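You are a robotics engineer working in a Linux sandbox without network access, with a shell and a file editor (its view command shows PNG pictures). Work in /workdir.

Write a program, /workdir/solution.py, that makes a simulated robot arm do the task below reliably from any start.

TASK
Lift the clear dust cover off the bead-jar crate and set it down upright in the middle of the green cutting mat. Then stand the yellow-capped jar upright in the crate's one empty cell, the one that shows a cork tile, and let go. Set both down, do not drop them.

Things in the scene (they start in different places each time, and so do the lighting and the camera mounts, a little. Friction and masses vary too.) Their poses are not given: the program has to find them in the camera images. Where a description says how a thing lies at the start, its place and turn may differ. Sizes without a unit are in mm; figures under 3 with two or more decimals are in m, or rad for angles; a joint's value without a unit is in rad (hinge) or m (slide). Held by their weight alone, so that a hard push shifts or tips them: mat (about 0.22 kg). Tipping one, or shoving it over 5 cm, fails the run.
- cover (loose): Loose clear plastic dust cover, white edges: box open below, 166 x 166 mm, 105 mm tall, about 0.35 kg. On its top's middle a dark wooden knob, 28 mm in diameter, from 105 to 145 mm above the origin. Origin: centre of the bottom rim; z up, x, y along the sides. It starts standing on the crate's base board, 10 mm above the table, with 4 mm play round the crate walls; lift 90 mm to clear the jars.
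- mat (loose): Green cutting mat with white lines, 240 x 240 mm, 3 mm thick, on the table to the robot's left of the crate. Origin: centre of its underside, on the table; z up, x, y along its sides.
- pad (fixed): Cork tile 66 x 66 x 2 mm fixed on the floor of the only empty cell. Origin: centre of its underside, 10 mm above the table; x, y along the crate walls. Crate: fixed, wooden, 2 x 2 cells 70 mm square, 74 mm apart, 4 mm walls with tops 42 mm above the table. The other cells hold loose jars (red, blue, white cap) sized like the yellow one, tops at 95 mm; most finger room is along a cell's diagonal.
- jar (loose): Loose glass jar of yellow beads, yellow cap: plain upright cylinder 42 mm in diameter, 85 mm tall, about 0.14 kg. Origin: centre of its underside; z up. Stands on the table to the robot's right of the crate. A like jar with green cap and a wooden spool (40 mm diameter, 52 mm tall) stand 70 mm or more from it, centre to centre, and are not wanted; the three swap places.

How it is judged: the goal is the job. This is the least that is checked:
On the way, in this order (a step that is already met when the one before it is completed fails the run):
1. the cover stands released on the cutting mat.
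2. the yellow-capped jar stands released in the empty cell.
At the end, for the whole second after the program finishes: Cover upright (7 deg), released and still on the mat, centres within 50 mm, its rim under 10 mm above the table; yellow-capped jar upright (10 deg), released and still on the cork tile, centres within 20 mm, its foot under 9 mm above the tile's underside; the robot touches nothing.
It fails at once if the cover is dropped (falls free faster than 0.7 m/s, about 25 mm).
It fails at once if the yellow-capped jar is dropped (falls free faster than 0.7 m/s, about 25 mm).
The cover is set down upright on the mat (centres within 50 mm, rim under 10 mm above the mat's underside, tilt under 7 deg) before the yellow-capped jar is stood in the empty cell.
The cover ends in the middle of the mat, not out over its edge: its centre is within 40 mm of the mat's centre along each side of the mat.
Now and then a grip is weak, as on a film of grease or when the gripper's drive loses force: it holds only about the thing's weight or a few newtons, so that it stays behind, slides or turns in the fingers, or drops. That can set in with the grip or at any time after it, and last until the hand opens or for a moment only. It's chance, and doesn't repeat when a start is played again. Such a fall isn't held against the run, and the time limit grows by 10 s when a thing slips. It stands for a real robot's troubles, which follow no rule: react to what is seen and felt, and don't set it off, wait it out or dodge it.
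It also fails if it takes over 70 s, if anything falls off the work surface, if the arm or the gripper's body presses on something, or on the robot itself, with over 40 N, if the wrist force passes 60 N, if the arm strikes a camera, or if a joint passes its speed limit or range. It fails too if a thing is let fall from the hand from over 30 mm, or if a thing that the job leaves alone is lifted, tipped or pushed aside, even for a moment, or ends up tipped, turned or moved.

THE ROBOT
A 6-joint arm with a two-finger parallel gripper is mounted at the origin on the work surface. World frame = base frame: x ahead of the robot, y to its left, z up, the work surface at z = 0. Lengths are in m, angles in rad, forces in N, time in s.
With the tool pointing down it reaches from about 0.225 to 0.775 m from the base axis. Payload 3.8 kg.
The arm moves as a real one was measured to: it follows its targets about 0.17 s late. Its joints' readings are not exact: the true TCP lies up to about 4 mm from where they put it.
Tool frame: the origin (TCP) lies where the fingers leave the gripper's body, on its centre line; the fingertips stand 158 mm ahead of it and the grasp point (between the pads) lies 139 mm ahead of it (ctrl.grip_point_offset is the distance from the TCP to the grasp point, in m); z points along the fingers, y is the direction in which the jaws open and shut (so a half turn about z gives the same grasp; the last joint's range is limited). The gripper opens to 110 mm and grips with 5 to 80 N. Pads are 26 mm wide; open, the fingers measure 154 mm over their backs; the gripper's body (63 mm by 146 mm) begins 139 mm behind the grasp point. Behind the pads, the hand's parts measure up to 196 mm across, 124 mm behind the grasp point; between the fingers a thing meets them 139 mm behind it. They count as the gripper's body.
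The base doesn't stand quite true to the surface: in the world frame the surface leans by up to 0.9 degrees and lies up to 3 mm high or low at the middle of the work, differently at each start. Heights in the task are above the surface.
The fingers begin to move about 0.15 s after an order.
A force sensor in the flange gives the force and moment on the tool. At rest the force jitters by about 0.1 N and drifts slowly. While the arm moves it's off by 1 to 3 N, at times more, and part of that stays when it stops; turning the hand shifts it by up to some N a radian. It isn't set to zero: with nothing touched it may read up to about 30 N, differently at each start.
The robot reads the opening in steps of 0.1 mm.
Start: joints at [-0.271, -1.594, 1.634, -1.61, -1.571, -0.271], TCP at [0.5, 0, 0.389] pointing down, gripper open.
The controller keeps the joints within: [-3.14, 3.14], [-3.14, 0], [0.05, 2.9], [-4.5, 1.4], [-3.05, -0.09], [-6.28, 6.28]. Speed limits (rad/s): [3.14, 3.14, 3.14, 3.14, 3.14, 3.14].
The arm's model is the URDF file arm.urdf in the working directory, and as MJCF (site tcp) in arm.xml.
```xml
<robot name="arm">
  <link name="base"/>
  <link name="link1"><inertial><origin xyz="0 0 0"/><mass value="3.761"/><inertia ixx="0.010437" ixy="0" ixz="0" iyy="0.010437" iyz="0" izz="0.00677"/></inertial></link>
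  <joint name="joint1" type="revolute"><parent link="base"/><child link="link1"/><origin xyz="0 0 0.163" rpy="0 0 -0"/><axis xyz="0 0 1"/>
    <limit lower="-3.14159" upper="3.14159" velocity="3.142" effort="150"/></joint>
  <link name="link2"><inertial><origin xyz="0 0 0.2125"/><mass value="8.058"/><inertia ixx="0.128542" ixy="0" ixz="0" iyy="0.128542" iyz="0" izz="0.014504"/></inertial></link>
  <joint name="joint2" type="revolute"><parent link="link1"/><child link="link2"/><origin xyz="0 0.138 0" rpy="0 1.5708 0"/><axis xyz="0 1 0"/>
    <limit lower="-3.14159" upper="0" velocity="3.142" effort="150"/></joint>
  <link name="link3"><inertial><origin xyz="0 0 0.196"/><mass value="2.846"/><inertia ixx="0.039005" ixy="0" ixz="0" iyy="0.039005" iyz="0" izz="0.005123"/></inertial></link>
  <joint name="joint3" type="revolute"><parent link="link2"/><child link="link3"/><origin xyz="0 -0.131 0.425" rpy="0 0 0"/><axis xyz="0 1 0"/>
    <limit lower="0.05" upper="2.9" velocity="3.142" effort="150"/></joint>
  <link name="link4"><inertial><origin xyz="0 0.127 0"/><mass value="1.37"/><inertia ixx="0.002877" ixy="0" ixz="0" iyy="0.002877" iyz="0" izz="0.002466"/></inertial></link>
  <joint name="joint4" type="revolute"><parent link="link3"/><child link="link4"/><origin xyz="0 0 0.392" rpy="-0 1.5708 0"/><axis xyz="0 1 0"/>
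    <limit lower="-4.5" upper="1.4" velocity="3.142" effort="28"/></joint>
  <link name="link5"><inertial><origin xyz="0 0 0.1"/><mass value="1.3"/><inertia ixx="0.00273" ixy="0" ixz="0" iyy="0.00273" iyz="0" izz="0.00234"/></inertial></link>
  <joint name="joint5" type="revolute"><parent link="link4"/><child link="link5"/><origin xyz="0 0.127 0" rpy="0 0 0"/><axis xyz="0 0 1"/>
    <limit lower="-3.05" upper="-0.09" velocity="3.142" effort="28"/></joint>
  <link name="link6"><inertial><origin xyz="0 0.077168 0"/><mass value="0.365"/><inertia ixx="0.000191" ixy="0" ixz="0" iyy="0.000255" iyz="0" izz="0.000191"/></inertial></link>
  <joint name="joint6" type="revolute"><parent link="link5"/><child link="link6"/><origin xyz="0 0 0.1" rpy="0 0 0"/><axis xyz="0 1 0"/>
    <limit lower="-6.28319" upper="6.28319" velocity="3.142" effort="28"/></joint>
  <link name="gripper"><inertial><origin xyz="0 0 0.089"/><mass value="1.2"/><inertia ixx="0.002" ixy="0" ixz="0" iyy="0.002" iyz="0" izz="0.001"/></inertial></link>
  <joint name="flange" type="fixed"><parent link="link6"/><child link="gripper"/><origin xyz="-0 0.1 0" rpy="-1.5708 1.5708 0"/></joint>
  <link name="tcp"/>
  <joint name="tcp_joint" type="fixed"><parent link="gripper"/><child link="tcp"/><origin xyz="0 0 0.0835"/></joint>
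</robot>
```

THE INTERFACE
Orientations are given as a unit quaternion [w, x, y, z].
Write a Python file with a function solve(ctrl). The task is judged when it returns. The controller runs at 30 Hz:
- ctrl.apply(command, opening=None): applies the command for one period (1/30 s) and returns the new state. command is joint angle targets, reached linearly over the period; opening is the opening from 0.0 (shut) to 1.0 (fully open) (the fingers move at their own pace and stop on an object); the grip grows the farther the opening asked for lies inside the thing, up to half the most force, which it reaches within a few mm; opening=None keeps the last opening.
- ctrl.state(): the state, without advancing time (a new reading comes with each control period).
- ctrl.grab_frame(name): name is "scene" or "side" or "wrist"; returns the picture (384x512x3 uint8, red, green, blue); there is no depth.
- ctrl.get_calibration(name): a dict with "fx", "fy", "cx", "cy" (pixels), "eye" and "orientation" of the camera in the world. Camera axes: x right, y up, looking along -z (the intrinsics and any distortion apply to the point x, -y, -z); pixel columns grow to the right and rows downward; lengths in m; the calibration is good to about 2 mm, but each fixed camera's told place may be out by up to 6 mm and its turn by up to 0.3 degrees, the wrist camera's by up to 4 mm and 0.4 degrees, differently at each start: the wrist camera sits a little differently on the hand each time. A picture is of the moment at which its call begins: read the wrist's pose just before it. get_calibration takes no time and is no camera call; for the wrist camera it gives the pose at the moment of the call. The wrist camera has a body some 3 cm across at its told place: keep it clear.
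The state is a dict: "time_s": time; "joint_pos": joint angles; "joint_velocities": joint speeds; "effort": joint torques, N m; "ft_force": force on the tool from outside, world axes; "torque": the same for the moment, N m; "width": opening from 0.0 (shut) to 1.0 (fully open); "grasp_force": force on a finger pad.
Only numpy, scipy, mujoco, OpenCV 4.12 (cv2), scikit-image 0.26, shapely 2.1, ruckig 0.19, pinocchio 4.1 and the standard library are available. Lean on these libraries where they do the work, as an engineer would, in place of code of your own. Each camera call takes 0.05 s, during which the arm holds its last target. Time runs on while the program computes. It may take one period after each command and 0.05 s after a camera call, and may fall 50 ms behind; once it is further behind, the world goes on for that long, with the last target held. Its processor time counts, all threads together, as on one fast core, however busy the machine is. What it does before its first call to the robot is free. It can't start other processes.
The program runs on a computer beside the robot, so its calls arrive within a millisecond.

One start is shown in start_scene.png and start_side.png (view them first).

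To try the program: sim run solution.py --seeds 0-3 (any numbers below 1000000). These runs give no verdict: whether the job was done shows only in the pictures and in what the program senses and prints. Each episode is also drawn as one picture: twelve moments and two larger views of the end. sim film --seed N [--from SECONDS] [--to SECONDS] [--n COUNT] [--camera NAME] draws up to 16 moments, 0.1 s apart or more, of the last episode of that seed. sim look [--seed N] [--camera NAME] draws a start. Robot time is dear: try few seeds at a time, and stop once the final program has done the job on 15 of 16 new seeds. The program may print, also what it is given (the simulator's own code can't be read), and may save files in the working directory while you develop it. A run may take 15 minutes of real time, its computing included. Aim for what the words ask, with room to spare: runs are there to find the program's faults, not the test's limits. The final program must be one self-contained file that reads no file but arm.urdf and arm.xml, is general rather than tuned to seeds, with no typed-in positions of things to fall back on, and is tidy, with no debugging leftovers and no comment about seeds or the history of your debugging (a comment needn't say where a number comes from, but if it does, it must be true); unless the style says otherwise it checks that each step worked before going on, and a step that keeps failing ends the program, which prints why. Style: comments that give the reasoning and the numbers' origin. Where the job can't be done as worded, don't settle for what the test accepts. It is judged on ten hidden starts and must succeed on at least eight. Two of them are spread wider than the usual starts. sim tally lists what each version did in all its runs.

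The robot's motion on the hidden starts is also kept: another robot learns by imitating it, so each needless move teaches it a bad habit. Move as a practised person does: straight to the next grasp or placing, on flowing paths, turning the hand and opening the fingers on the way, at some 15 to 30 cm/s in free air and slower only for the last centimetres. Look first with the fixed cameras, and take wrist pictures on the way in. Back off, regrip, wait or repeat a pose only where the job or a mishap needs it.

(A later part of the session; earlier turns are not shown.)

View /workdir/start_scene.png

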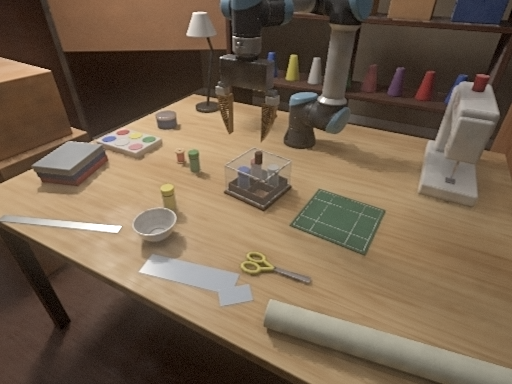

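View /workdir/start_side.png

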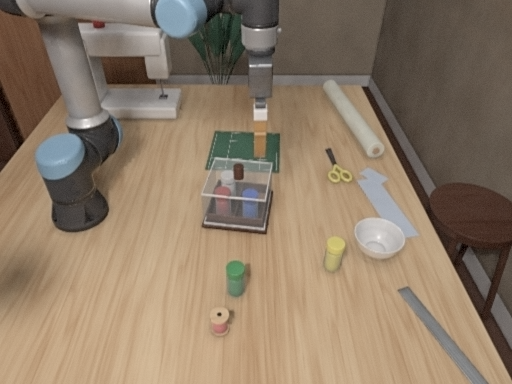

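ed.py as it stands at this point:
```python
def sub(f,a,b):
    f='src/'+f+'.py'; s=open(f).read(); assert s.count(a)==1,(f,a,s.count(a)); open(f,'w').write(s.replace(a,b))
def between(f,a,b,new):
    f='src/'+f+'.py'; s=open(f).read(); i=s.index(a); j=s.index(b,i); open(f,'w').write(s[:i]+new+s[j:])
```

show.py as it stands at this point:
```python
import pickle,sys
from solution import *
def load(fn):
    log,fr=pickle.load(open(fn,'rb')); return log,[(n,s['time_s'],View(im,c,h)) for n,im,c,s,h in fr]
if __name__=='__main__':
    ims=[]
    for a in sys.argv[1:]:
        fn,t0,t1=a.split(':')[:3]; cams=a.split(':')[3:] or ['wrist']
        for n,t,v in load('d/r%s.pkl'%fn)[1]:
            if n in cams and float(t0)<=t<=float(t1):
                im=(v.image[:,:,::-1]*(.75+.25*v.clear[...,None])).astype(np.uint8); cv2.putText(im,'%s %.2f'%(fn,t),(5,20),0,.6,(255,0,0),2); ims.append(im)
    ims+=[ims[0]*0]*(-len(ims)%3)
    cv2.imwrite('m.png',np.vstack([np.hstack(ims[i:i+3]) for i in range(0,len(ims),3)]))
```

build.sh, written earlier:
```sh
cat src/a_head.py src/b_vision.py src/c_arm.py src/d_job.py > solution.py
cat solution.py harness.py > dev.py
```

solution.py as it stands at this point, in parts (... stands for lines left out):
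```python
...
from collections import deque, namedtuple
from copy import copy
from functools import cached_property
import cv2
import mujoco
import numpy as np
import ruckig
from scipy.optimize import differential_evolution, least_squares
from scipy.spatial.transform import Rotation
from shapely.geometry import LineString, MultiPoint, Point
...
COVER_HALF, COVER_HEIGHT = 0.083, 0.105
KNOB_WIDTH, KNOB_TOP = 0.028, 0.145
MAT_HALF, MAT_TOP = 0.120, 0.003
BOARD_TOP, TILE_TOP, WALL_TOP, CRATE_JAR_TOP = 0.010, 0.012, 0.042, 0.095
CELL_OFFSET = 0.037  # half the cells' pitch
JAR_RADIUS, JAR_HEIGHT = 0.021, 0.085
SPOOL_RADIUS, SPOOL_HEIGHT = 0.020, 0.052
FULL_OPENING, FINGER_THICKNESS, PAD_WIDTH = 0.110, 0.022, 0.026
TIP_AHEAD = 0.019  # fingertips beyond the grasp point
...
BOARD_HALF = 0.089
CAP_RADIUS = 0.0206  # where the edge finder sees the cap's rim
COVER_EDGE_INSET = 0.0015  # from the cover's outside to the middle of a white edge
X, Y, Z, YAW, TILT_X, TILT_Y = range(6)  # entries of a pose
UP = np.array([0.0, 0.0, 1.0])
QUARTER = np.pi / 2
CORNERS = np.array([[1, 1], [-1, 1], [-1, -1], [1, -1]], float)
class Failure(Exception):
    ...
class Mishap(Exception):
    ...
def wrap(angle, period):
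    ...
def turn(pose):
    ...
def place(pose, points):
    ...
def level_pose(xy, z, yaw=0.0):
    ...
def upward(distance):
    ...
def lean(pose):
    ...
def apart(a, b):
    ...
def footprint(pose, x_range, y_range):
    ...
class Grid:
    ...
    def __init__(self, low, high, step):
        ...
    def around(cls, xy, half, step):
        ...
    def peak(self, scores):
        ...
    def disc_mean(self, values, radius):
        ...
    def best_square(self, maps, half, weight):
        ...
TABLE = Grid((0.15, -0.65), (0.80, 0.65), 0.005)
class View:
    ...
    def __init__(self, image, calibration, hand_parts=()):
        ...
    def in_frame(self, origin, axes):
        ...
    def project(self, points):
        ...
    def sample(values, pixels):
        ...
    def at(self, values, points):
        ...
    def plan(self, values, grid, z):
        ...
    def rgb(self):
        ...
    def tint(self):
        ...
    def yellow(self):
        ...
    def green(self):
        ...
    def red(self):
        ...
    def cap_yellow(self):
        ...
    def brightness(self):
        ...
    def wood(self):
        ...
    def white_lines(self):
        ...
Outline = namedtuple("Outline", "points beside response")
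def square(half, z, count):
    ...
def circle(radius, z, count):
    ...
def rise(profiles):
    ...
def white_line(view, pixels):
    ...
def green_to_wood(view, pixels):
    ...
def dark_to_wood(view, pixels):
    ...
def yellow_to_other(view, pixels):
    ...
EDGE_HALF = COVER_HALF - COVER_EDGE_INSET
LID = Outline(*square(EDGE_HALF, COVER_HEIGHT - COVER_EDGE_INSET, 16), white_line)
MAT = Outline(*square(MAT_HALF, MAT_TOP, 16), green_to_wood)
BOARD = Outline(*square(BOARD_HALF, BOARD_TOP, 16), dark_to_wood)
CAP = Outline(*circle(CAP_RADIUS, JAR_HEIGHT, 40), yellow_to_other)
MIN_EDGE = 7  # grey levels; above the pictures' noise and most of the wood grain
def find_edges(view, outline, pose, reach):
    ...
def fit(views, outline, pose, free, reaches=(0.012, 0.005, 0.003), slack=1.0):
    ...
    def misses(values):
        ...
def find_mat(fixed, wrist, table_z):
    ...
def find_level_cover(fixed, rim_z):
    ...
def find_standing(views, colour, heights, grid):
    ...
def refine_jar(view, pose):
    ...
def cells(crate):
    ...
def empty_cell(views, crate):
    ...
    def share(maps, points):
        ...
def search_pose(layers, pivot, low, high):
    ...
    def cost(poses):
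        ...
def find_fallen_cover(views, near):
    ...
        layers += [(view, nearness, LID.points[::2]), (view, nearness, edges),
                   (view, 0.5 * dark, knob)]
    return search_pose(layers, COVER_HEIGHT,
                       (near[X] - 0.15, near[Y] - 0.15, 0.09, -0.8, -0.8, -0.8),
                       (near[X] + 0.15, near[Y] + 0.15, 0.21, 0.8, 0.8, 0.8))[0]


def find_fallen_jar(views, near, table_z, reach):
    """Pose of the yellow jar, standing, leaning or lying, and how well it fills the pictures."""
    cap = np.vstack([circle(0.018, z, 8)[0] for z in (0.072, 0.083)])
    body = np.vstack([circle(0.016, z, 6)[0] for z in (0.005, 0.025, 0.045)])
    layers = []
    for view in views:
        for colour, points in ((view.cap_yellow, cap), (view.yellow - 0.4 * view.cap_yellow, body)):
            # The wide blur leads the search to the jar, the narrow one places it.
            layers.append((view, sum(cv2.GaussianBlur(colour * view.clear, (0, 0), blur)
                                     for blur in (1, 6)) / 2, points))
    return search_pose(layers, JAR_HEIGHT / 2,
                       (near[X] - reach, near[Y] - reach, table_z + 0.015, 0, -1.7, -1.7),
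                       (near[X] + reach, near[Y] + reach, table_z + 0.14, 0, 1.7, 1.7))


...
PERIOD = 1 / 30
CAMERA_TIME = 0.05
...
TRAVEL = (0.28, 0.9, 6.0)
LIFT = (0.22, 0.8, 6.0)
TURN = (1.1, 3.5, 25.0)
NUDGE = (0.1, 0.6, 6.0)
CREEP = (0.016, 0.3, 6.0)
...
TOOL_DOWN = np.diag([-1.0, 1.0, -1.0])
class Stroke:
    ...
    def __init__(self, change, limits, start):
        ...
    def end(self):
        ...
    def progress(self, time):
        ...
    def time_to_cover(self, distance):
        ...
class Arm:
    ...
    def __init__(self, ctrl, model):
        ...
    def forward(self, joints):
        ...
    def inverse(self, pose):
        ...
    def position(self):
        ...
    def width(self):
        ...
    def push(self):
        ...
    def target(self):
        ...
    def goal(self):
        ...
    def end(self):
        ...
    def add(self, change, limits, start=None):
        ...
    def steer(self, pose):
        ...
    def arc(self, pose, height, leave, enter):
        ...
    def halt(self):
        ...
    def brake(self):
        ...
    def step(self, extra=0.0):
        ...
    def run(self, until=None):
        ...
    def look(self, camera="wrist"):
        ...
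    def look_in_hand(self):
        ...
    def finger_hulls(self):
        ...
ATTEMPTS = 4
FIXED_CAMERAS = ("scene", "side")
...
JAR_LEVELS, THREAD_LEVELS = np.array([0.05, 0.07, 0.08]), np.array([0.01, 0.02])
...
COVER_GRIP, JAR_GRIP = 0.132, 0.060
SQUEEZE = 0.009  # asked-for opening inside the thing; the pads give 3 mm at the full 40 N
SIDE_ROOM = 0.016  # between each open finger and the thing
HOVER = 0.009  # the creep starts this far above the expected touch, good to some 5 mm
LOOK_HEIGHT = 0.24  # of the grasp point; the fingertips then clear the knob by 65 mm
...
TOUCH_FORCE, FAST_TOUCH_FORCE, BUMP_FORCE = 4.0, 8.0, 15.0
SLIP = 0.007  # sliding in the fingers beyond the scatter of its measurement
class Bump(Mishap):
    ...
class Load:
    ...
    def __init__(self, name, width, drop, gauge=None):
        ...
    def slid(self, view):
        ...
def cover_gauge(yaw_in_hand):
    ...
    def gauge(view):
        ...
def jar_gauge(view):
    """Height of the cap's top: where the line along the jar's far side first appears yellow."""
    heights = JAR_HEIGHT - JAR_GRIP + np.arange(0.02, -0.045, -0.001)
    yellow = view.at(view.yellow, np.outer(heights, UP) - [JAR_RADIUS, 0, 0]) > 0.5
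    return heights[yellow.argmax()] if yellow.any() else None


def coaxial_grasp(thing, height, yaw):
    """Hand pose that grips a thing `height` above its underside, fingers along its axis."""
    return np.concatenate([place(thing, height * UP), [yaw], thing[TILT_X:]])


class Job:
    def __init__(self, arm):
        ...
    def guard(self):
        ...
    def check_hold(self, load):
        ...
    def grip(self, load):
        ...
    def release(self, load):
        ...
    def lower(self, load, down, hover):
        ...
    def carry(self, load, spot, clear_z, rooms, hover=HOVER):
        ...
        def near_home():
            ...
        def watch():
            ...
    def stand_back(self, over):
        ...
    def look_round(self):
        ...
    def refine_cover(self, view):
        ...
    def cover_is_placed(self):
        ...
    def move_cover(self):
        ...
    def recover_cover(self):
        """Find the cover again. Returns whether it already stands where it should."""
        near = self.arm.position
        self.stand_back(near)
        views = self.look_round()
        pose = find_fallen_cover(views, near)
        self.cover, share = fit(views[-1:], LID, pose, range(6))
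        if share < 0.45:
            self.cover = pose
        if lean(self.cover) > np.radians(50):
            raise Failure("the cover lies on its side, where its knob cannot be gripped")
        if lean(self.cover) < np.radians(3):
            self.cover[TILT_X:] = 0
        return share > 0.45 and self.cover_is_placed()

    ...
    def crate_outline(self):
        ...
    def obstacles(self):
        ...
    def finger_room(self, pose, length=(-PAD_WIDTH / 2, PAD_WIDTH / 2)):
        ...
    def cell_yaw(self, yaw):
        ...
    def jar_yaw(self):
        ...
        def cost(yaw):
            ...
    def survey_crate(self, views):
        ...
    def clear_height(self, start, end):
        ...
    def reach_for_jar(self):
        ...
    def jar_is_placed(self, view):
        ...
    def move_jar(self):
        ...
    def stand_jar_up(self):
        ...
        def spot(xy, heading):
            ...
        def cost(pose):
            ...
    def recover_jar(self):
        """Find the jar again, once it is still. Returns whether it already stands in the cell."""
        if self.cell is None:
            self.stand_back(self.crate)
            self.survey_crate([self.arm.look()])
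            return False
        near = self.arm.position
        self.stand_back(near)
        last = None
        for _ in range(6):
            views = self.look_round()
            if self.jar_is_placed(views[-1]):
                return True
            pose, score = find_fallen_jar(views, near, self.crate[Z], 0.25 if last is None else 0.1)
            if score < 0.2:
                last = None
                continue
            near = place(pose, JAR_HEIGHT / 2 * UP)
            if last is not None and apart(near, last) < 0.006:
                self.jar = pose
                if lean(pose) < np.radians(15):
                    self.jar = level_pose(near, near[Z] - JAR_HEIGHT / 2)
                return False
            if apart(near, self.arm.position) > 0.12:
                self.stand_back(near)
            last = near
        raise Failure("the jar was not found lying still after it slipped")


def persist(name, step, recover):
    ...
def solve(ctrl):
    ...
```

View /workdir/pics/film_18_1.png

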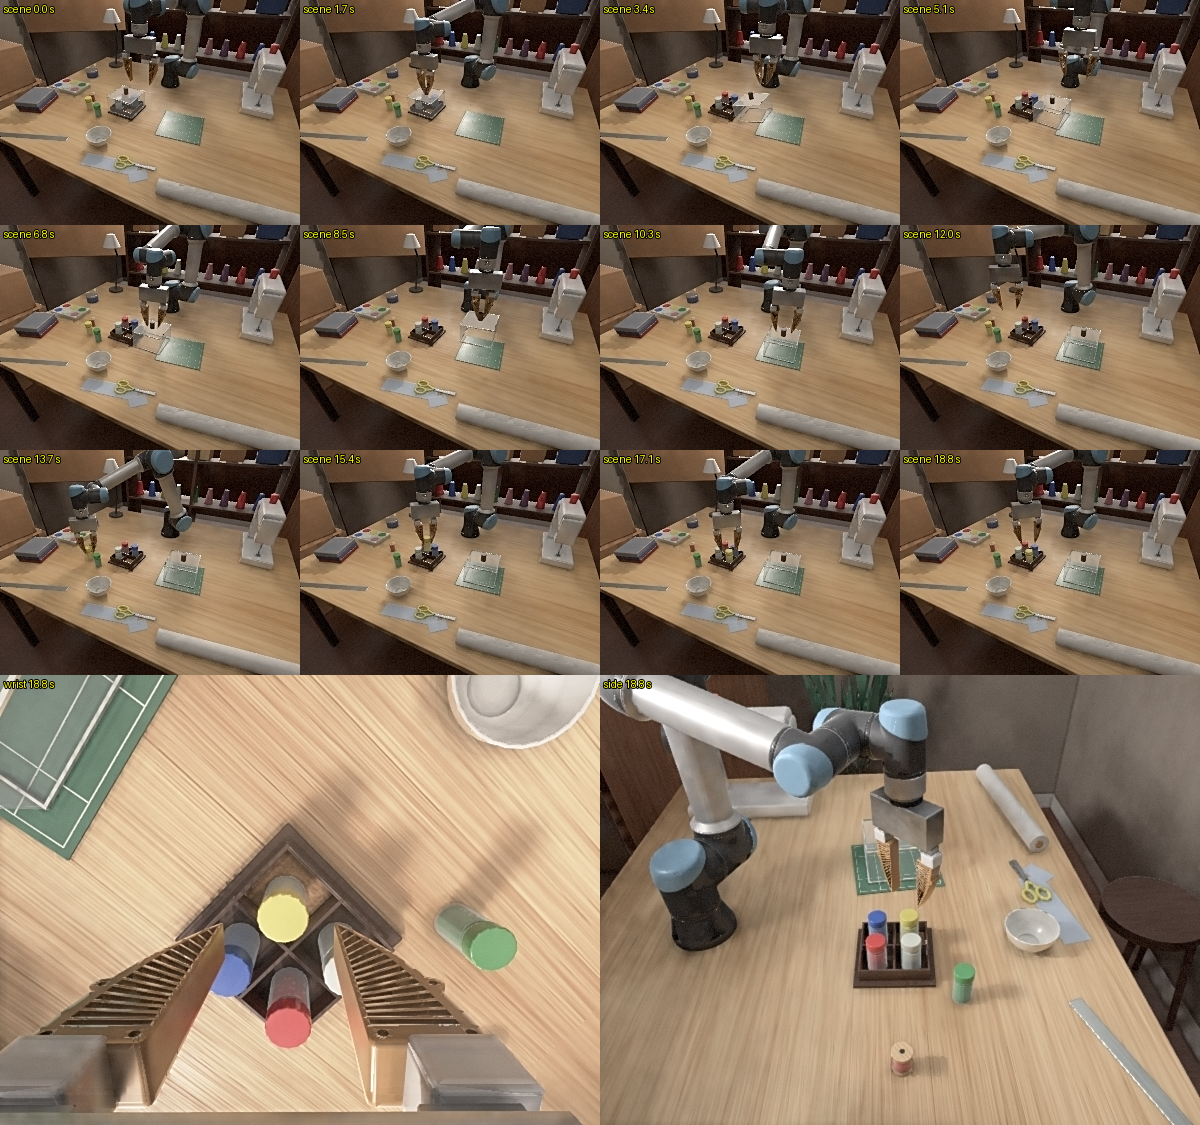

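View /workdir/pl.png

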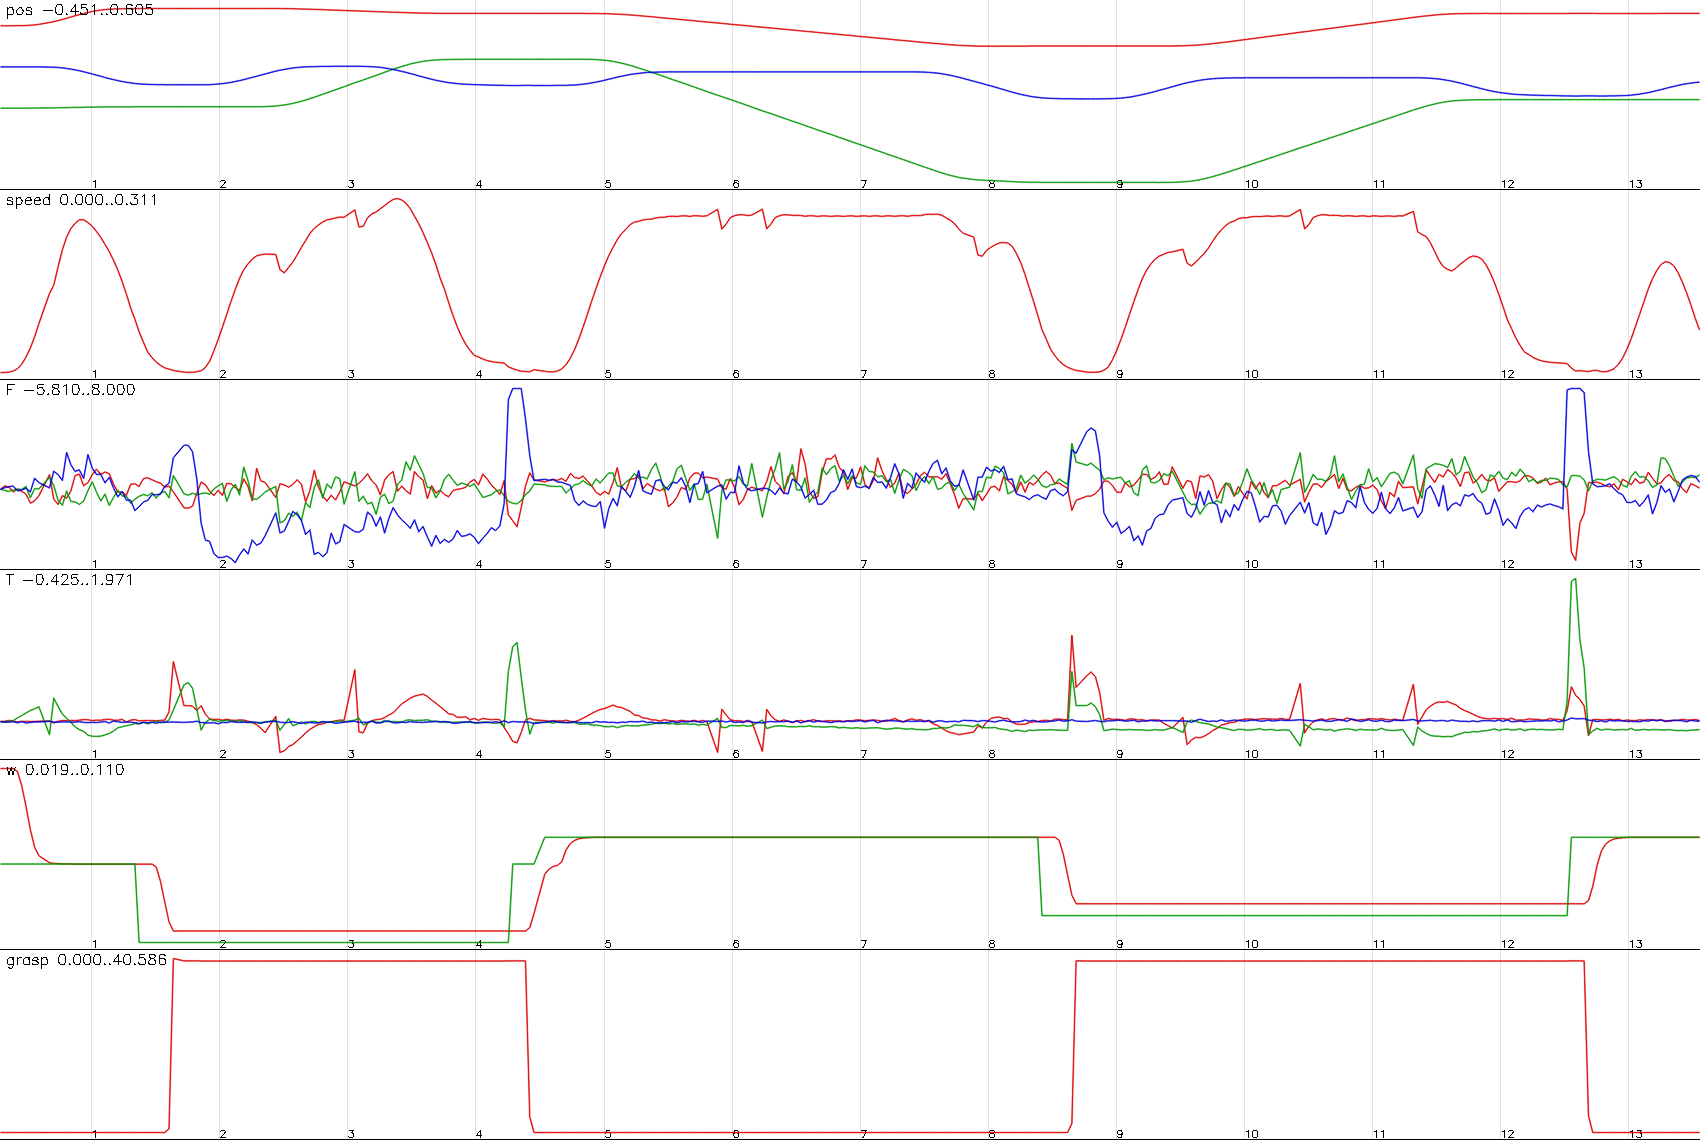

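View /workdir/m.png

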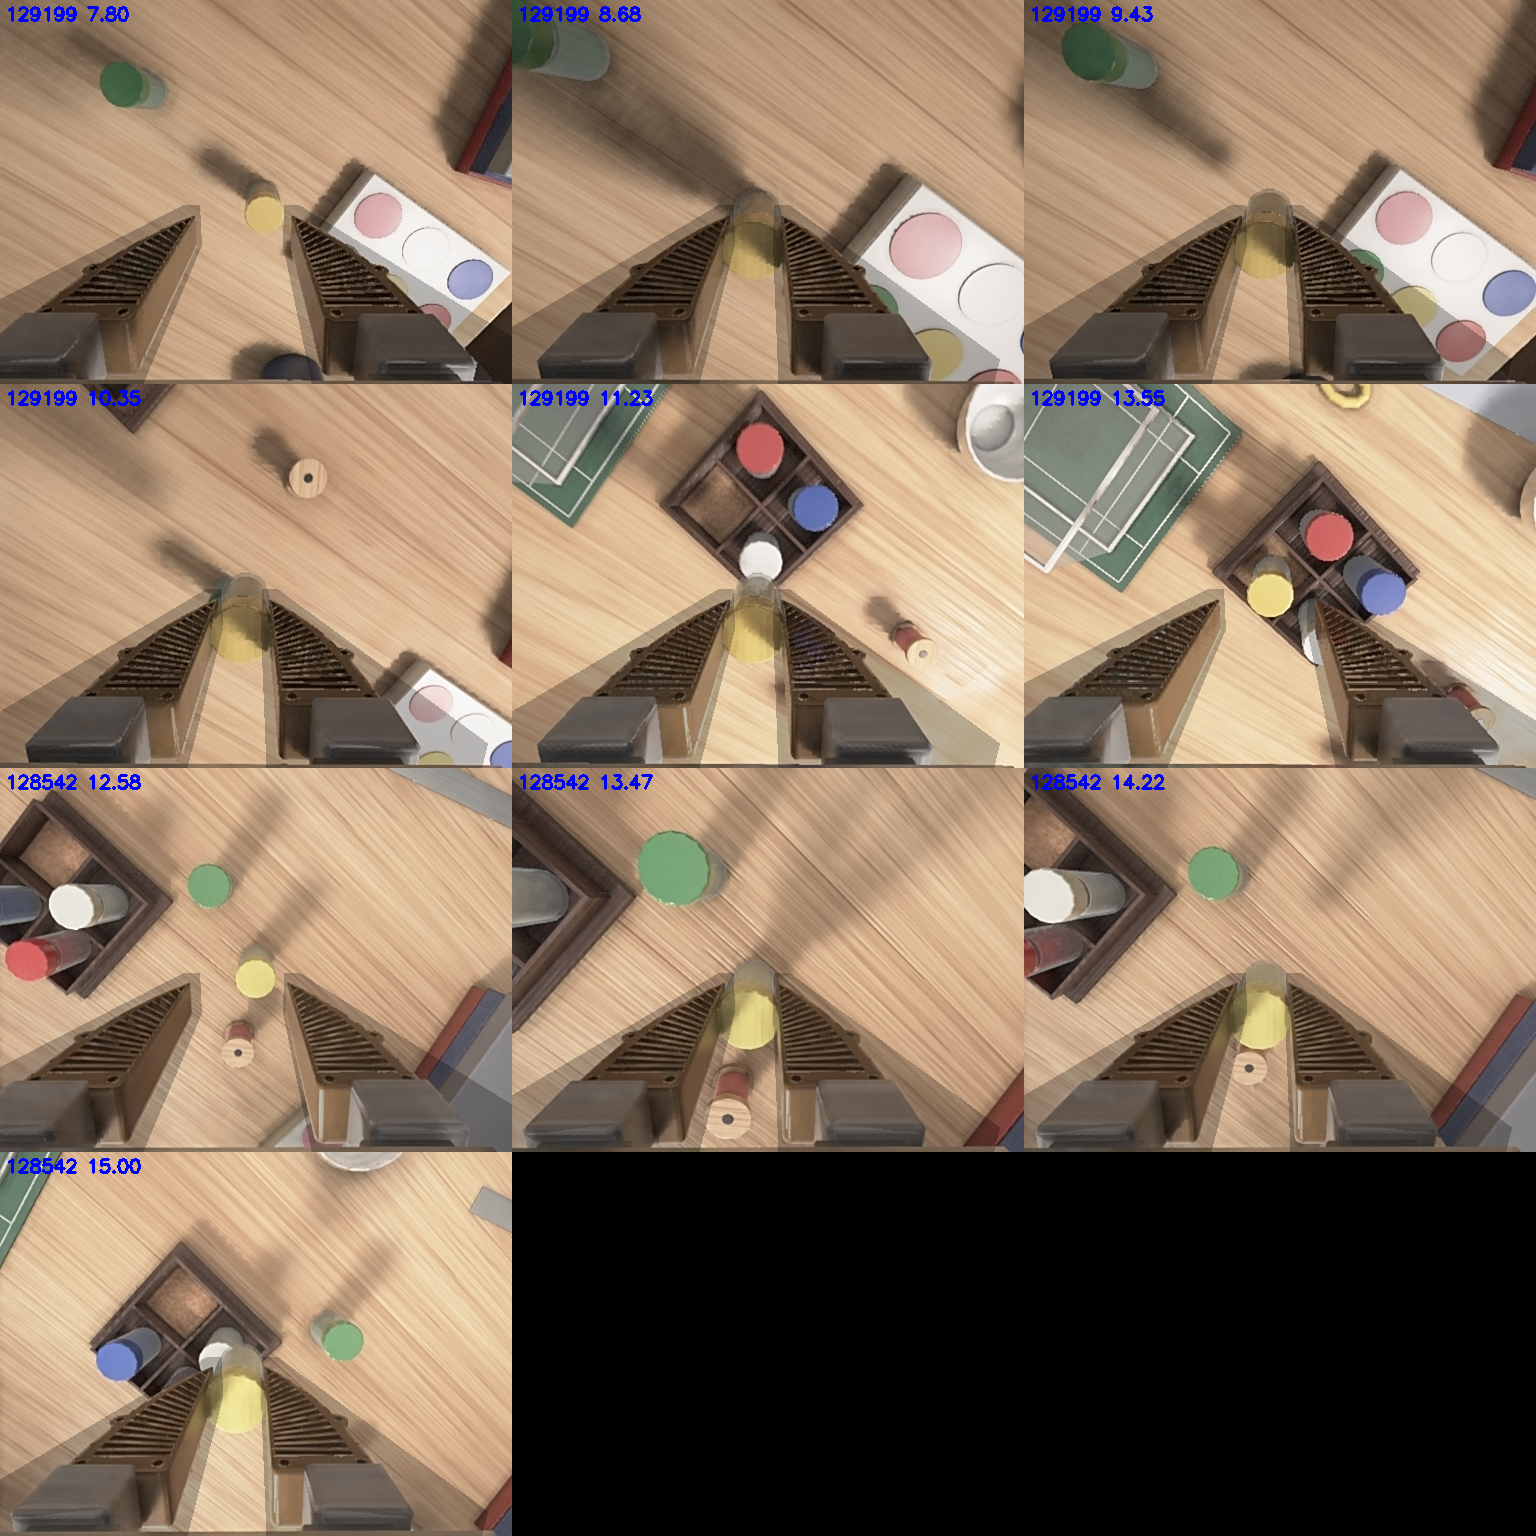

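```bash
cd /workdir; python - <<'E'
from ed import *
between('d_job','    heights = JAR_HEIGHT - JAR_GRIP + np','def coaxial','''    heights = JAR_HEIGHT - JAR_GRIP + np.arange(0.012, -0.045, -0.001)
    yellow = np.mean([view.at(view.yellow, np.outer(heights, UP) + [-JAR_RADIUS, y, 0])
                      for y in np.linspace(-0.004, 0.004, 5)], axis=0)
    return heights[np.argmax(yellow > yellow.max() / 2)] if yellow.max() > 0.4 else None


''')
sub('d_job','''            views = self.look_round()
            if self.jar_is''','''            views = self.look_round()
            for view, first in zip(views, self.first_views):
                view.clear = 1 - yellow_clutter(first, self.jar_start)
            if self.jar_is''')
sub('b_vision','def find_fallen_jar','''def yellow_clutter(view, jar):
    """Mask of what is yellow in a picture apart from the standing jar, such as the scissors."""
    mask = cv2.dilate((view.yellow > 0.3).astype(np.float32), np.ones((5, 5), np.uint8))
    hull = np.vstack([circle(JAR_RADIUS + 0.015, z, 8)[0] for z in (0, JAR_HEIGHT + 0.01)])
    cv2.fillConvexPoly(mask, cv2.convexHull(view.project(place(jar, hull)).astype(np.int32)), 0)
    return mask


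def find_fallen_jar''')
E
sh build.sh; cat > t5.py <<'E'
from show import *
np.set_printoptions(precision=4,suppress=True,linewidth=150)
for k,cov,j in ((127469,[0.4527, 0.0275, 0.0149, 0.1062],[0.3605, -0.3557]),(128542,[ 0.4642, -0.1171,  0.0123, -0.0194],[0.5627, -0.3341]),(129199,[ 0.6043,  0.008 ,  0.0093, -0.1692],[0.3768, -0.4509]),(128275,[ 0.5245, -0.0734,  0.0102, -0.1253],[0.5462, -0.3249])):
    log,fr=load('d/r%d.pkl'%k); cov=np.r_[cov,0,0]; F=[f[2] for f in fr[:2]]
    for v in F:
        seen,s=fit([v],LID,cov,(0,1),(.02,.008),1.5); v.eye=v.eye+(cov-seen)[:3]; print('  reg',(cov-seen)[:2],s)
    z=cov[2]-.01
    for L in (JAR_LEVELS,np.array([.07,.08]),np.array([.055,.07,.085])):
        xy,s=find_standing(F,'yellow',z+L,TABLE); print(L,xy-j,s)
    xy,s=find_standing(F,'yellow',z+JAR_LEVELS,TABLE)
    for V in (F[1:],F): p,s=fit(V,CAP,level_pose(xy,z),(0,1),(.012,.005),1.5); print('cap',p[:2]-j,s)
    e=[np.hypot(*(l['pos'][:2]-j)) for l in log if l['pos'][2]<z+.106 and np.hypot(*(l['pos'][:2]-j))<.03][0]; print('lateral at cap',e)
E
python t5.py
echo "{129663:('jar',1.2,.25),128102:('jar',1.9,.25),128353:('cover',0.95,.3),126407:('cover',0.1,.6)}" > inj.txt;  sim run dev.py --seeds 4-7
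```

```text
  reg [0.0093 0.0061] 0.671875
  reg [-0.0025  0.0052] 1.0
[0.05 0.07 0.08] [-0.0055  0.0007] 0.9792232513427734
[0.07 0.08] [-0.0005  0.0007] 0.9903427362442017
[0.055 0.07  0.085] [-0.0005  0.0057] 0.9679288864135742
cap [-0.0033 -0.0044] 0.75
cap [-0.0033 -0.0024] 0.725
lateral at cap 0.0013501983331228543
  reg [-0.0099 -0.0221] 0.3125
  reg [-0.0013  0.0089] 0.609375
[0.05 0.07 0.08] [ 0.0023 -0.0109] 0.8954156637191772
[0.07 0.08] [ 0.0023 -0.0109] 0.9759650826454163
[0.055 0.07  0.085] [ 0.0023 -0.0109] 0.9123102426528931
cap [-0.002  -0.0064] 0.825
cap [-0.0015 -0.0083] 0.95
lateral at cap 0.0007116485927923424
  reg [-0.0024 -0.0031] 0.921875
  reg [-0.0077 -0.0026] 1.0
[0.05 0.07 0.08] [-0.0018  0.0109] 0.895864725112915
[0.07 0.08] [0.0032 0.0109] 0.867357075214386
[0.055 0.07  0.085] [0.0032 0.0109] 0.8408655524253845
cap [-0.0019 -0.0035] 0.95
cap [-0.0017 -0.0032] 0.65
lateral at cap 0.006224598715022993
  reg [0.0012 0.003 ] 0.734375
  reg [-0.0013  0.0093] 0.96875
[0.05 0.07 0.08] [0.0038 0.0049] 0.9458398222923279
[0.07 0.08] [0.0038 0.0049] 0.979759693145752
[0.055 0.07  0.085] [0.0038 0.0049] 0.9454400539398193
cap [-0.0023 -0.0005] 0.775
cap [-0.0015  0.0012] 0.85
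lateral at cap 0.0029823978908957932
seed 4: ran (37.34 s, 0.49 s of it while the program computed)
  peaks (forces smoothed over 0.04 s; joint_speed as a share of its limit): {'wrist_N': 20.28, 'joint_speed': 0.66}
  printed:
      0.24 __init__ (array([ 0.5192,  0.4472, -0.0009, -0.1133]), array([ 0.5077,  0.107 ,  0.0091, -0.119 ]), array([ 0.59, -0.18]), [array([ 0.45, -0.36]), array([ 0.49, -0.25])])
      4.64 lower foot 0.0026 vs crate z, left 0.0000
      4.89 move_cover [-0.0006 -0.0007  0.0028  0.0012  0.0032  0.0186]
      4.89 jar_yaw 0.67 room 0.089
      6.79 survey_crate (array([ 0.5089,  0.1075, -0.0009, -0.1175]), np.int64(2))
      7.78 refine_jar (array([ 0.5894, -0.1776, -0.0014]), 1.0, array([-0.0006,  0.0024, -0.0005]))
    While moving the jar: the jar slipped out of the fingers.
      12.16 refine_jar (array([0.4178, 0.0251, 0.0111]), 0.0, array([-0.05, -0.05,  0.  ]))
      12.27 find_fallen_jar (array([ 0.5342, -0.0352,  0.0111,  0.    ,  0.941 ,  1.1621]), np.float64(0.2860223948955536))
      14.02 refine_jar (array([0.4178, 0.0251, 0.0111]), 0.0, array([-0.05, -0.05,  0.  ]))
      14.12 find_fallen_jar (array([ 0.5318, -0.038 ,  0.0143,  0.    ,  0.9581,  1.23  ]), np.float64(0.3170028626918793))
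      20.52 lower foot 0.0041 vs crate z, left 0.0000
      23.38 jar_yaw -0.90 room 0.043
      24.00 refine_jar (array([ 0.5913, -0.1793,  0.0029]), 1.0, array([ 0.0013,  0.0007, -0.0002]))
      27.08 lower foot -0.0048 vs crate z, left 0.0000
    While moving the jar: the grip on the jar went weak.
      29.53 refine_jar (array([0.4178, 0.0251, 0.0111]), 0.0, array([-0.05, -0.05,  0.  ]))
      29.64 find_fallen_jar (array([ 0.5912, -0.1645, -0.0073,  0.    ,  0.1803, -0.0053]), np.float64(0.4336879551410675))
      29.79 refine_jar (array([0.4178, 0.0251, 0.0111]), 0.0, array([-0.05, -0.05,  0.  ]))
      29.88 find_fallen_jar (array([ 0.5937, -0.164 , -0.0071,  0.    ,  0.1808, -0.048 ]), np.float64(0.4332766532897949))
      29.88 jar_yaw -0.90 room 0.049
      30.49 refine_jar (array([ 0.5911, -0.1791,  0.0012]), 1.0, array([-0.0006, -0.0075,  0.009 ]))
      34.96 lower foot 0.0101 vs crate z, left 0.0000
      36.04 refine_jar (array([0.4687, 0.0727, 0.0185]), 0.8, array([ 0.0009, -0.0024,  0.0074]))
    Done: the cover is on the mat and the jar stands in the cell.
      gauges [-132.0, -132.3, -132.4, 23.0, 22.0, 23.0, None, 19.0, 25.0, 25.0, 25.0, 24.0]
       d/r129663.pkl
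seed 5: ran (13.37 s, 0.08 s of it while the program computed)
  peaks (forces smoothed over 0.04 s; joint_speed as a share of its limit): {'wrist_N': 27.74, 'joint_speed': 0.24}
  printed:
      0.23 __init__ (array([ 0.4889,  0.408 , -0.0002, -0.0628]), array([ 0.4348,  0.0488,  0.0098, -0.1731]), array([ 0.62 , -0.295]), [array([ 0.455, -0.365])])
      4.35 lower foot 0.0076 vs crate z, left 0.0000
      4.60 move_cover [-0.0011 -0.0004  0.006   0.0007  0.0117  0.0164]
      4.60 jar_yaw 0.61 room 0.141
      6.57 survey_crate (array([ 0.4381,  0.0526, -0.0002, -0.1736]), np.int64(3))
      7.75 refine_jar (array([ 0.6065, -0.3031, -0.0089]), 0.975, array([-0.0135, -0.0081, -0.0087]))
      10.98 lower foot 0.0209 vs crate z, left 0.0000
      12.07 refine_jar (array([0.4718, 0.0081, 0.0138]), 1.0, array([ 0.0036, -0.0017,  0.002 ]))
    Done: the cover is on the mat and the jar stands in the cell.
      gauges [-133.0, -133.2, -133.2, -133.5, 16.0, 16.0, 17.0, 16.0]
       d/r128102.pkl
seed 6: ran (18.77 s, 0.33 s of it while the program computed)
  peaks (forces smoothed over 0.04 s; joint_speed as a share of its limit): {'wrist_N': 22.52, 'joint_speed': 0.33}
  printed:
      0.25 __init__ (array([ 0.432 ,  0.2676,  0.0059, -0.03  ]), array([ 0.4821, -0.0343,  0.0159, -0.0548]), array([ 0.435, -0.36 ]), [array([ 0.485, -0.235])])
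    While moving the cover: the cover slipped out of the fingers.
      4.96 find_fallen_cover [ 0.4422  0.0657  0.0322 -0.0736 -0.2302 -0.1053]
      4.96 recover_cover (array([ 0.4417,  0.0652,  0.0319, -0.0682, -0.2291, -0.092 ]), False)
      9.09 lower foot 0.0023 vs crate z, left 0.0000
      9.34 move_cover [-0.0015  0.0002  0.004   0.0023  0.0279  0.0116]
      9.34 jar_yaw 0.73 room 0.087
      11.14 survey_crate (array([ 0.4799, -0.0323,  0.0059, -0.0592]), np.int64(0))
      12.22 refine_jar (array([ 0.4411, -0.3631,  0.0079]), 0.85, array([ 0.0061, -0.0031,  0.0021]))
      16.39 lower foot 0.0132 vs crate z, left 0.0000
      17.48 refine_jar (array([0.5211, 0.0012, 0.0235]), 0.875, array([ 0.002 , -0.0012,  0.0056]))
    Done: the cover is on the mat and the jar stands in the cell.
      gauges [-132.6, -132.7, None, -131.1, -130.9, -131.1, 23.0, 23.0, 23.0, 23.0]
       d/r128353.pkl
seed 7: ran (17.06 s, 0.29 s of it while the program computed)
  peaks (forces smoothed over 0.04 s; joint_speed as a share of its limit): {'wrist_N': 37.26, 'joint_speed': 0.22}
  printed:
      0.23 __init__ (array([ 0.6088,  0.3295,  0.0033, -0.0623]), array([0.5908, 0.0195, 0.0133, 0.1432]), array([ 0.47, -0.22]), [array([ 0.565, -0.265])])
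      2.50 lower foot 0.0252 vs crate z, left 0.0000
    While moving the cover: the grip on the cover went weak.
      4.66 find_fallen_cover [ 0.5916  0.0216  0.0119  0.1376  0.0081 -0.0041]
      4.66 recover_cover (array([0.5906, 0.0211, 0.0132, 0.1431, 0.    , 0.    ]), False)
      8.76 lower foot 0.0071 vs crate z, left 0.0000
      9.01 move_cover [ 0.0004  0.0005  0.0075 -0.0029 -0.002   0.0049]
      9.01 jar_yaw -0.64 room 0.069
      10.84 survey_crate (array([0.5919, 0.0219, 0.0033, 0.1433]), np.int64(2))
      11.66 refine_jar (array([ 0.4734, -0.2241,  0.0032]), 0.95, array([ 0.0034, -0.0041, -0.0001]))
      14.68 lower foot 0.0153 vs crate z, left 0.0000
      15.76 refine_jar (array([ 0.5617, -0.0216,  0.0227]), 0.8, array([ 0.0011, -0.0016,  0.0075]))
    Done: the cover is on the mat and the jar stands in the cell.
      gauges [-131.5, -131.6, -131.9, -132.1, 20.0, 20.0, 20.0]
       d/r126407.pkl
seed 4 drawn, picture: /workdir/pics/film_22_4.png
seed 5 drawn, picture: /workdir/pics/film_22_5.png
seed 6 drawn, picture: /workdir/pics/film_22_6.png
seed 7 drawn, picture: /workdir/pics/film_22_7.png
4 run
```

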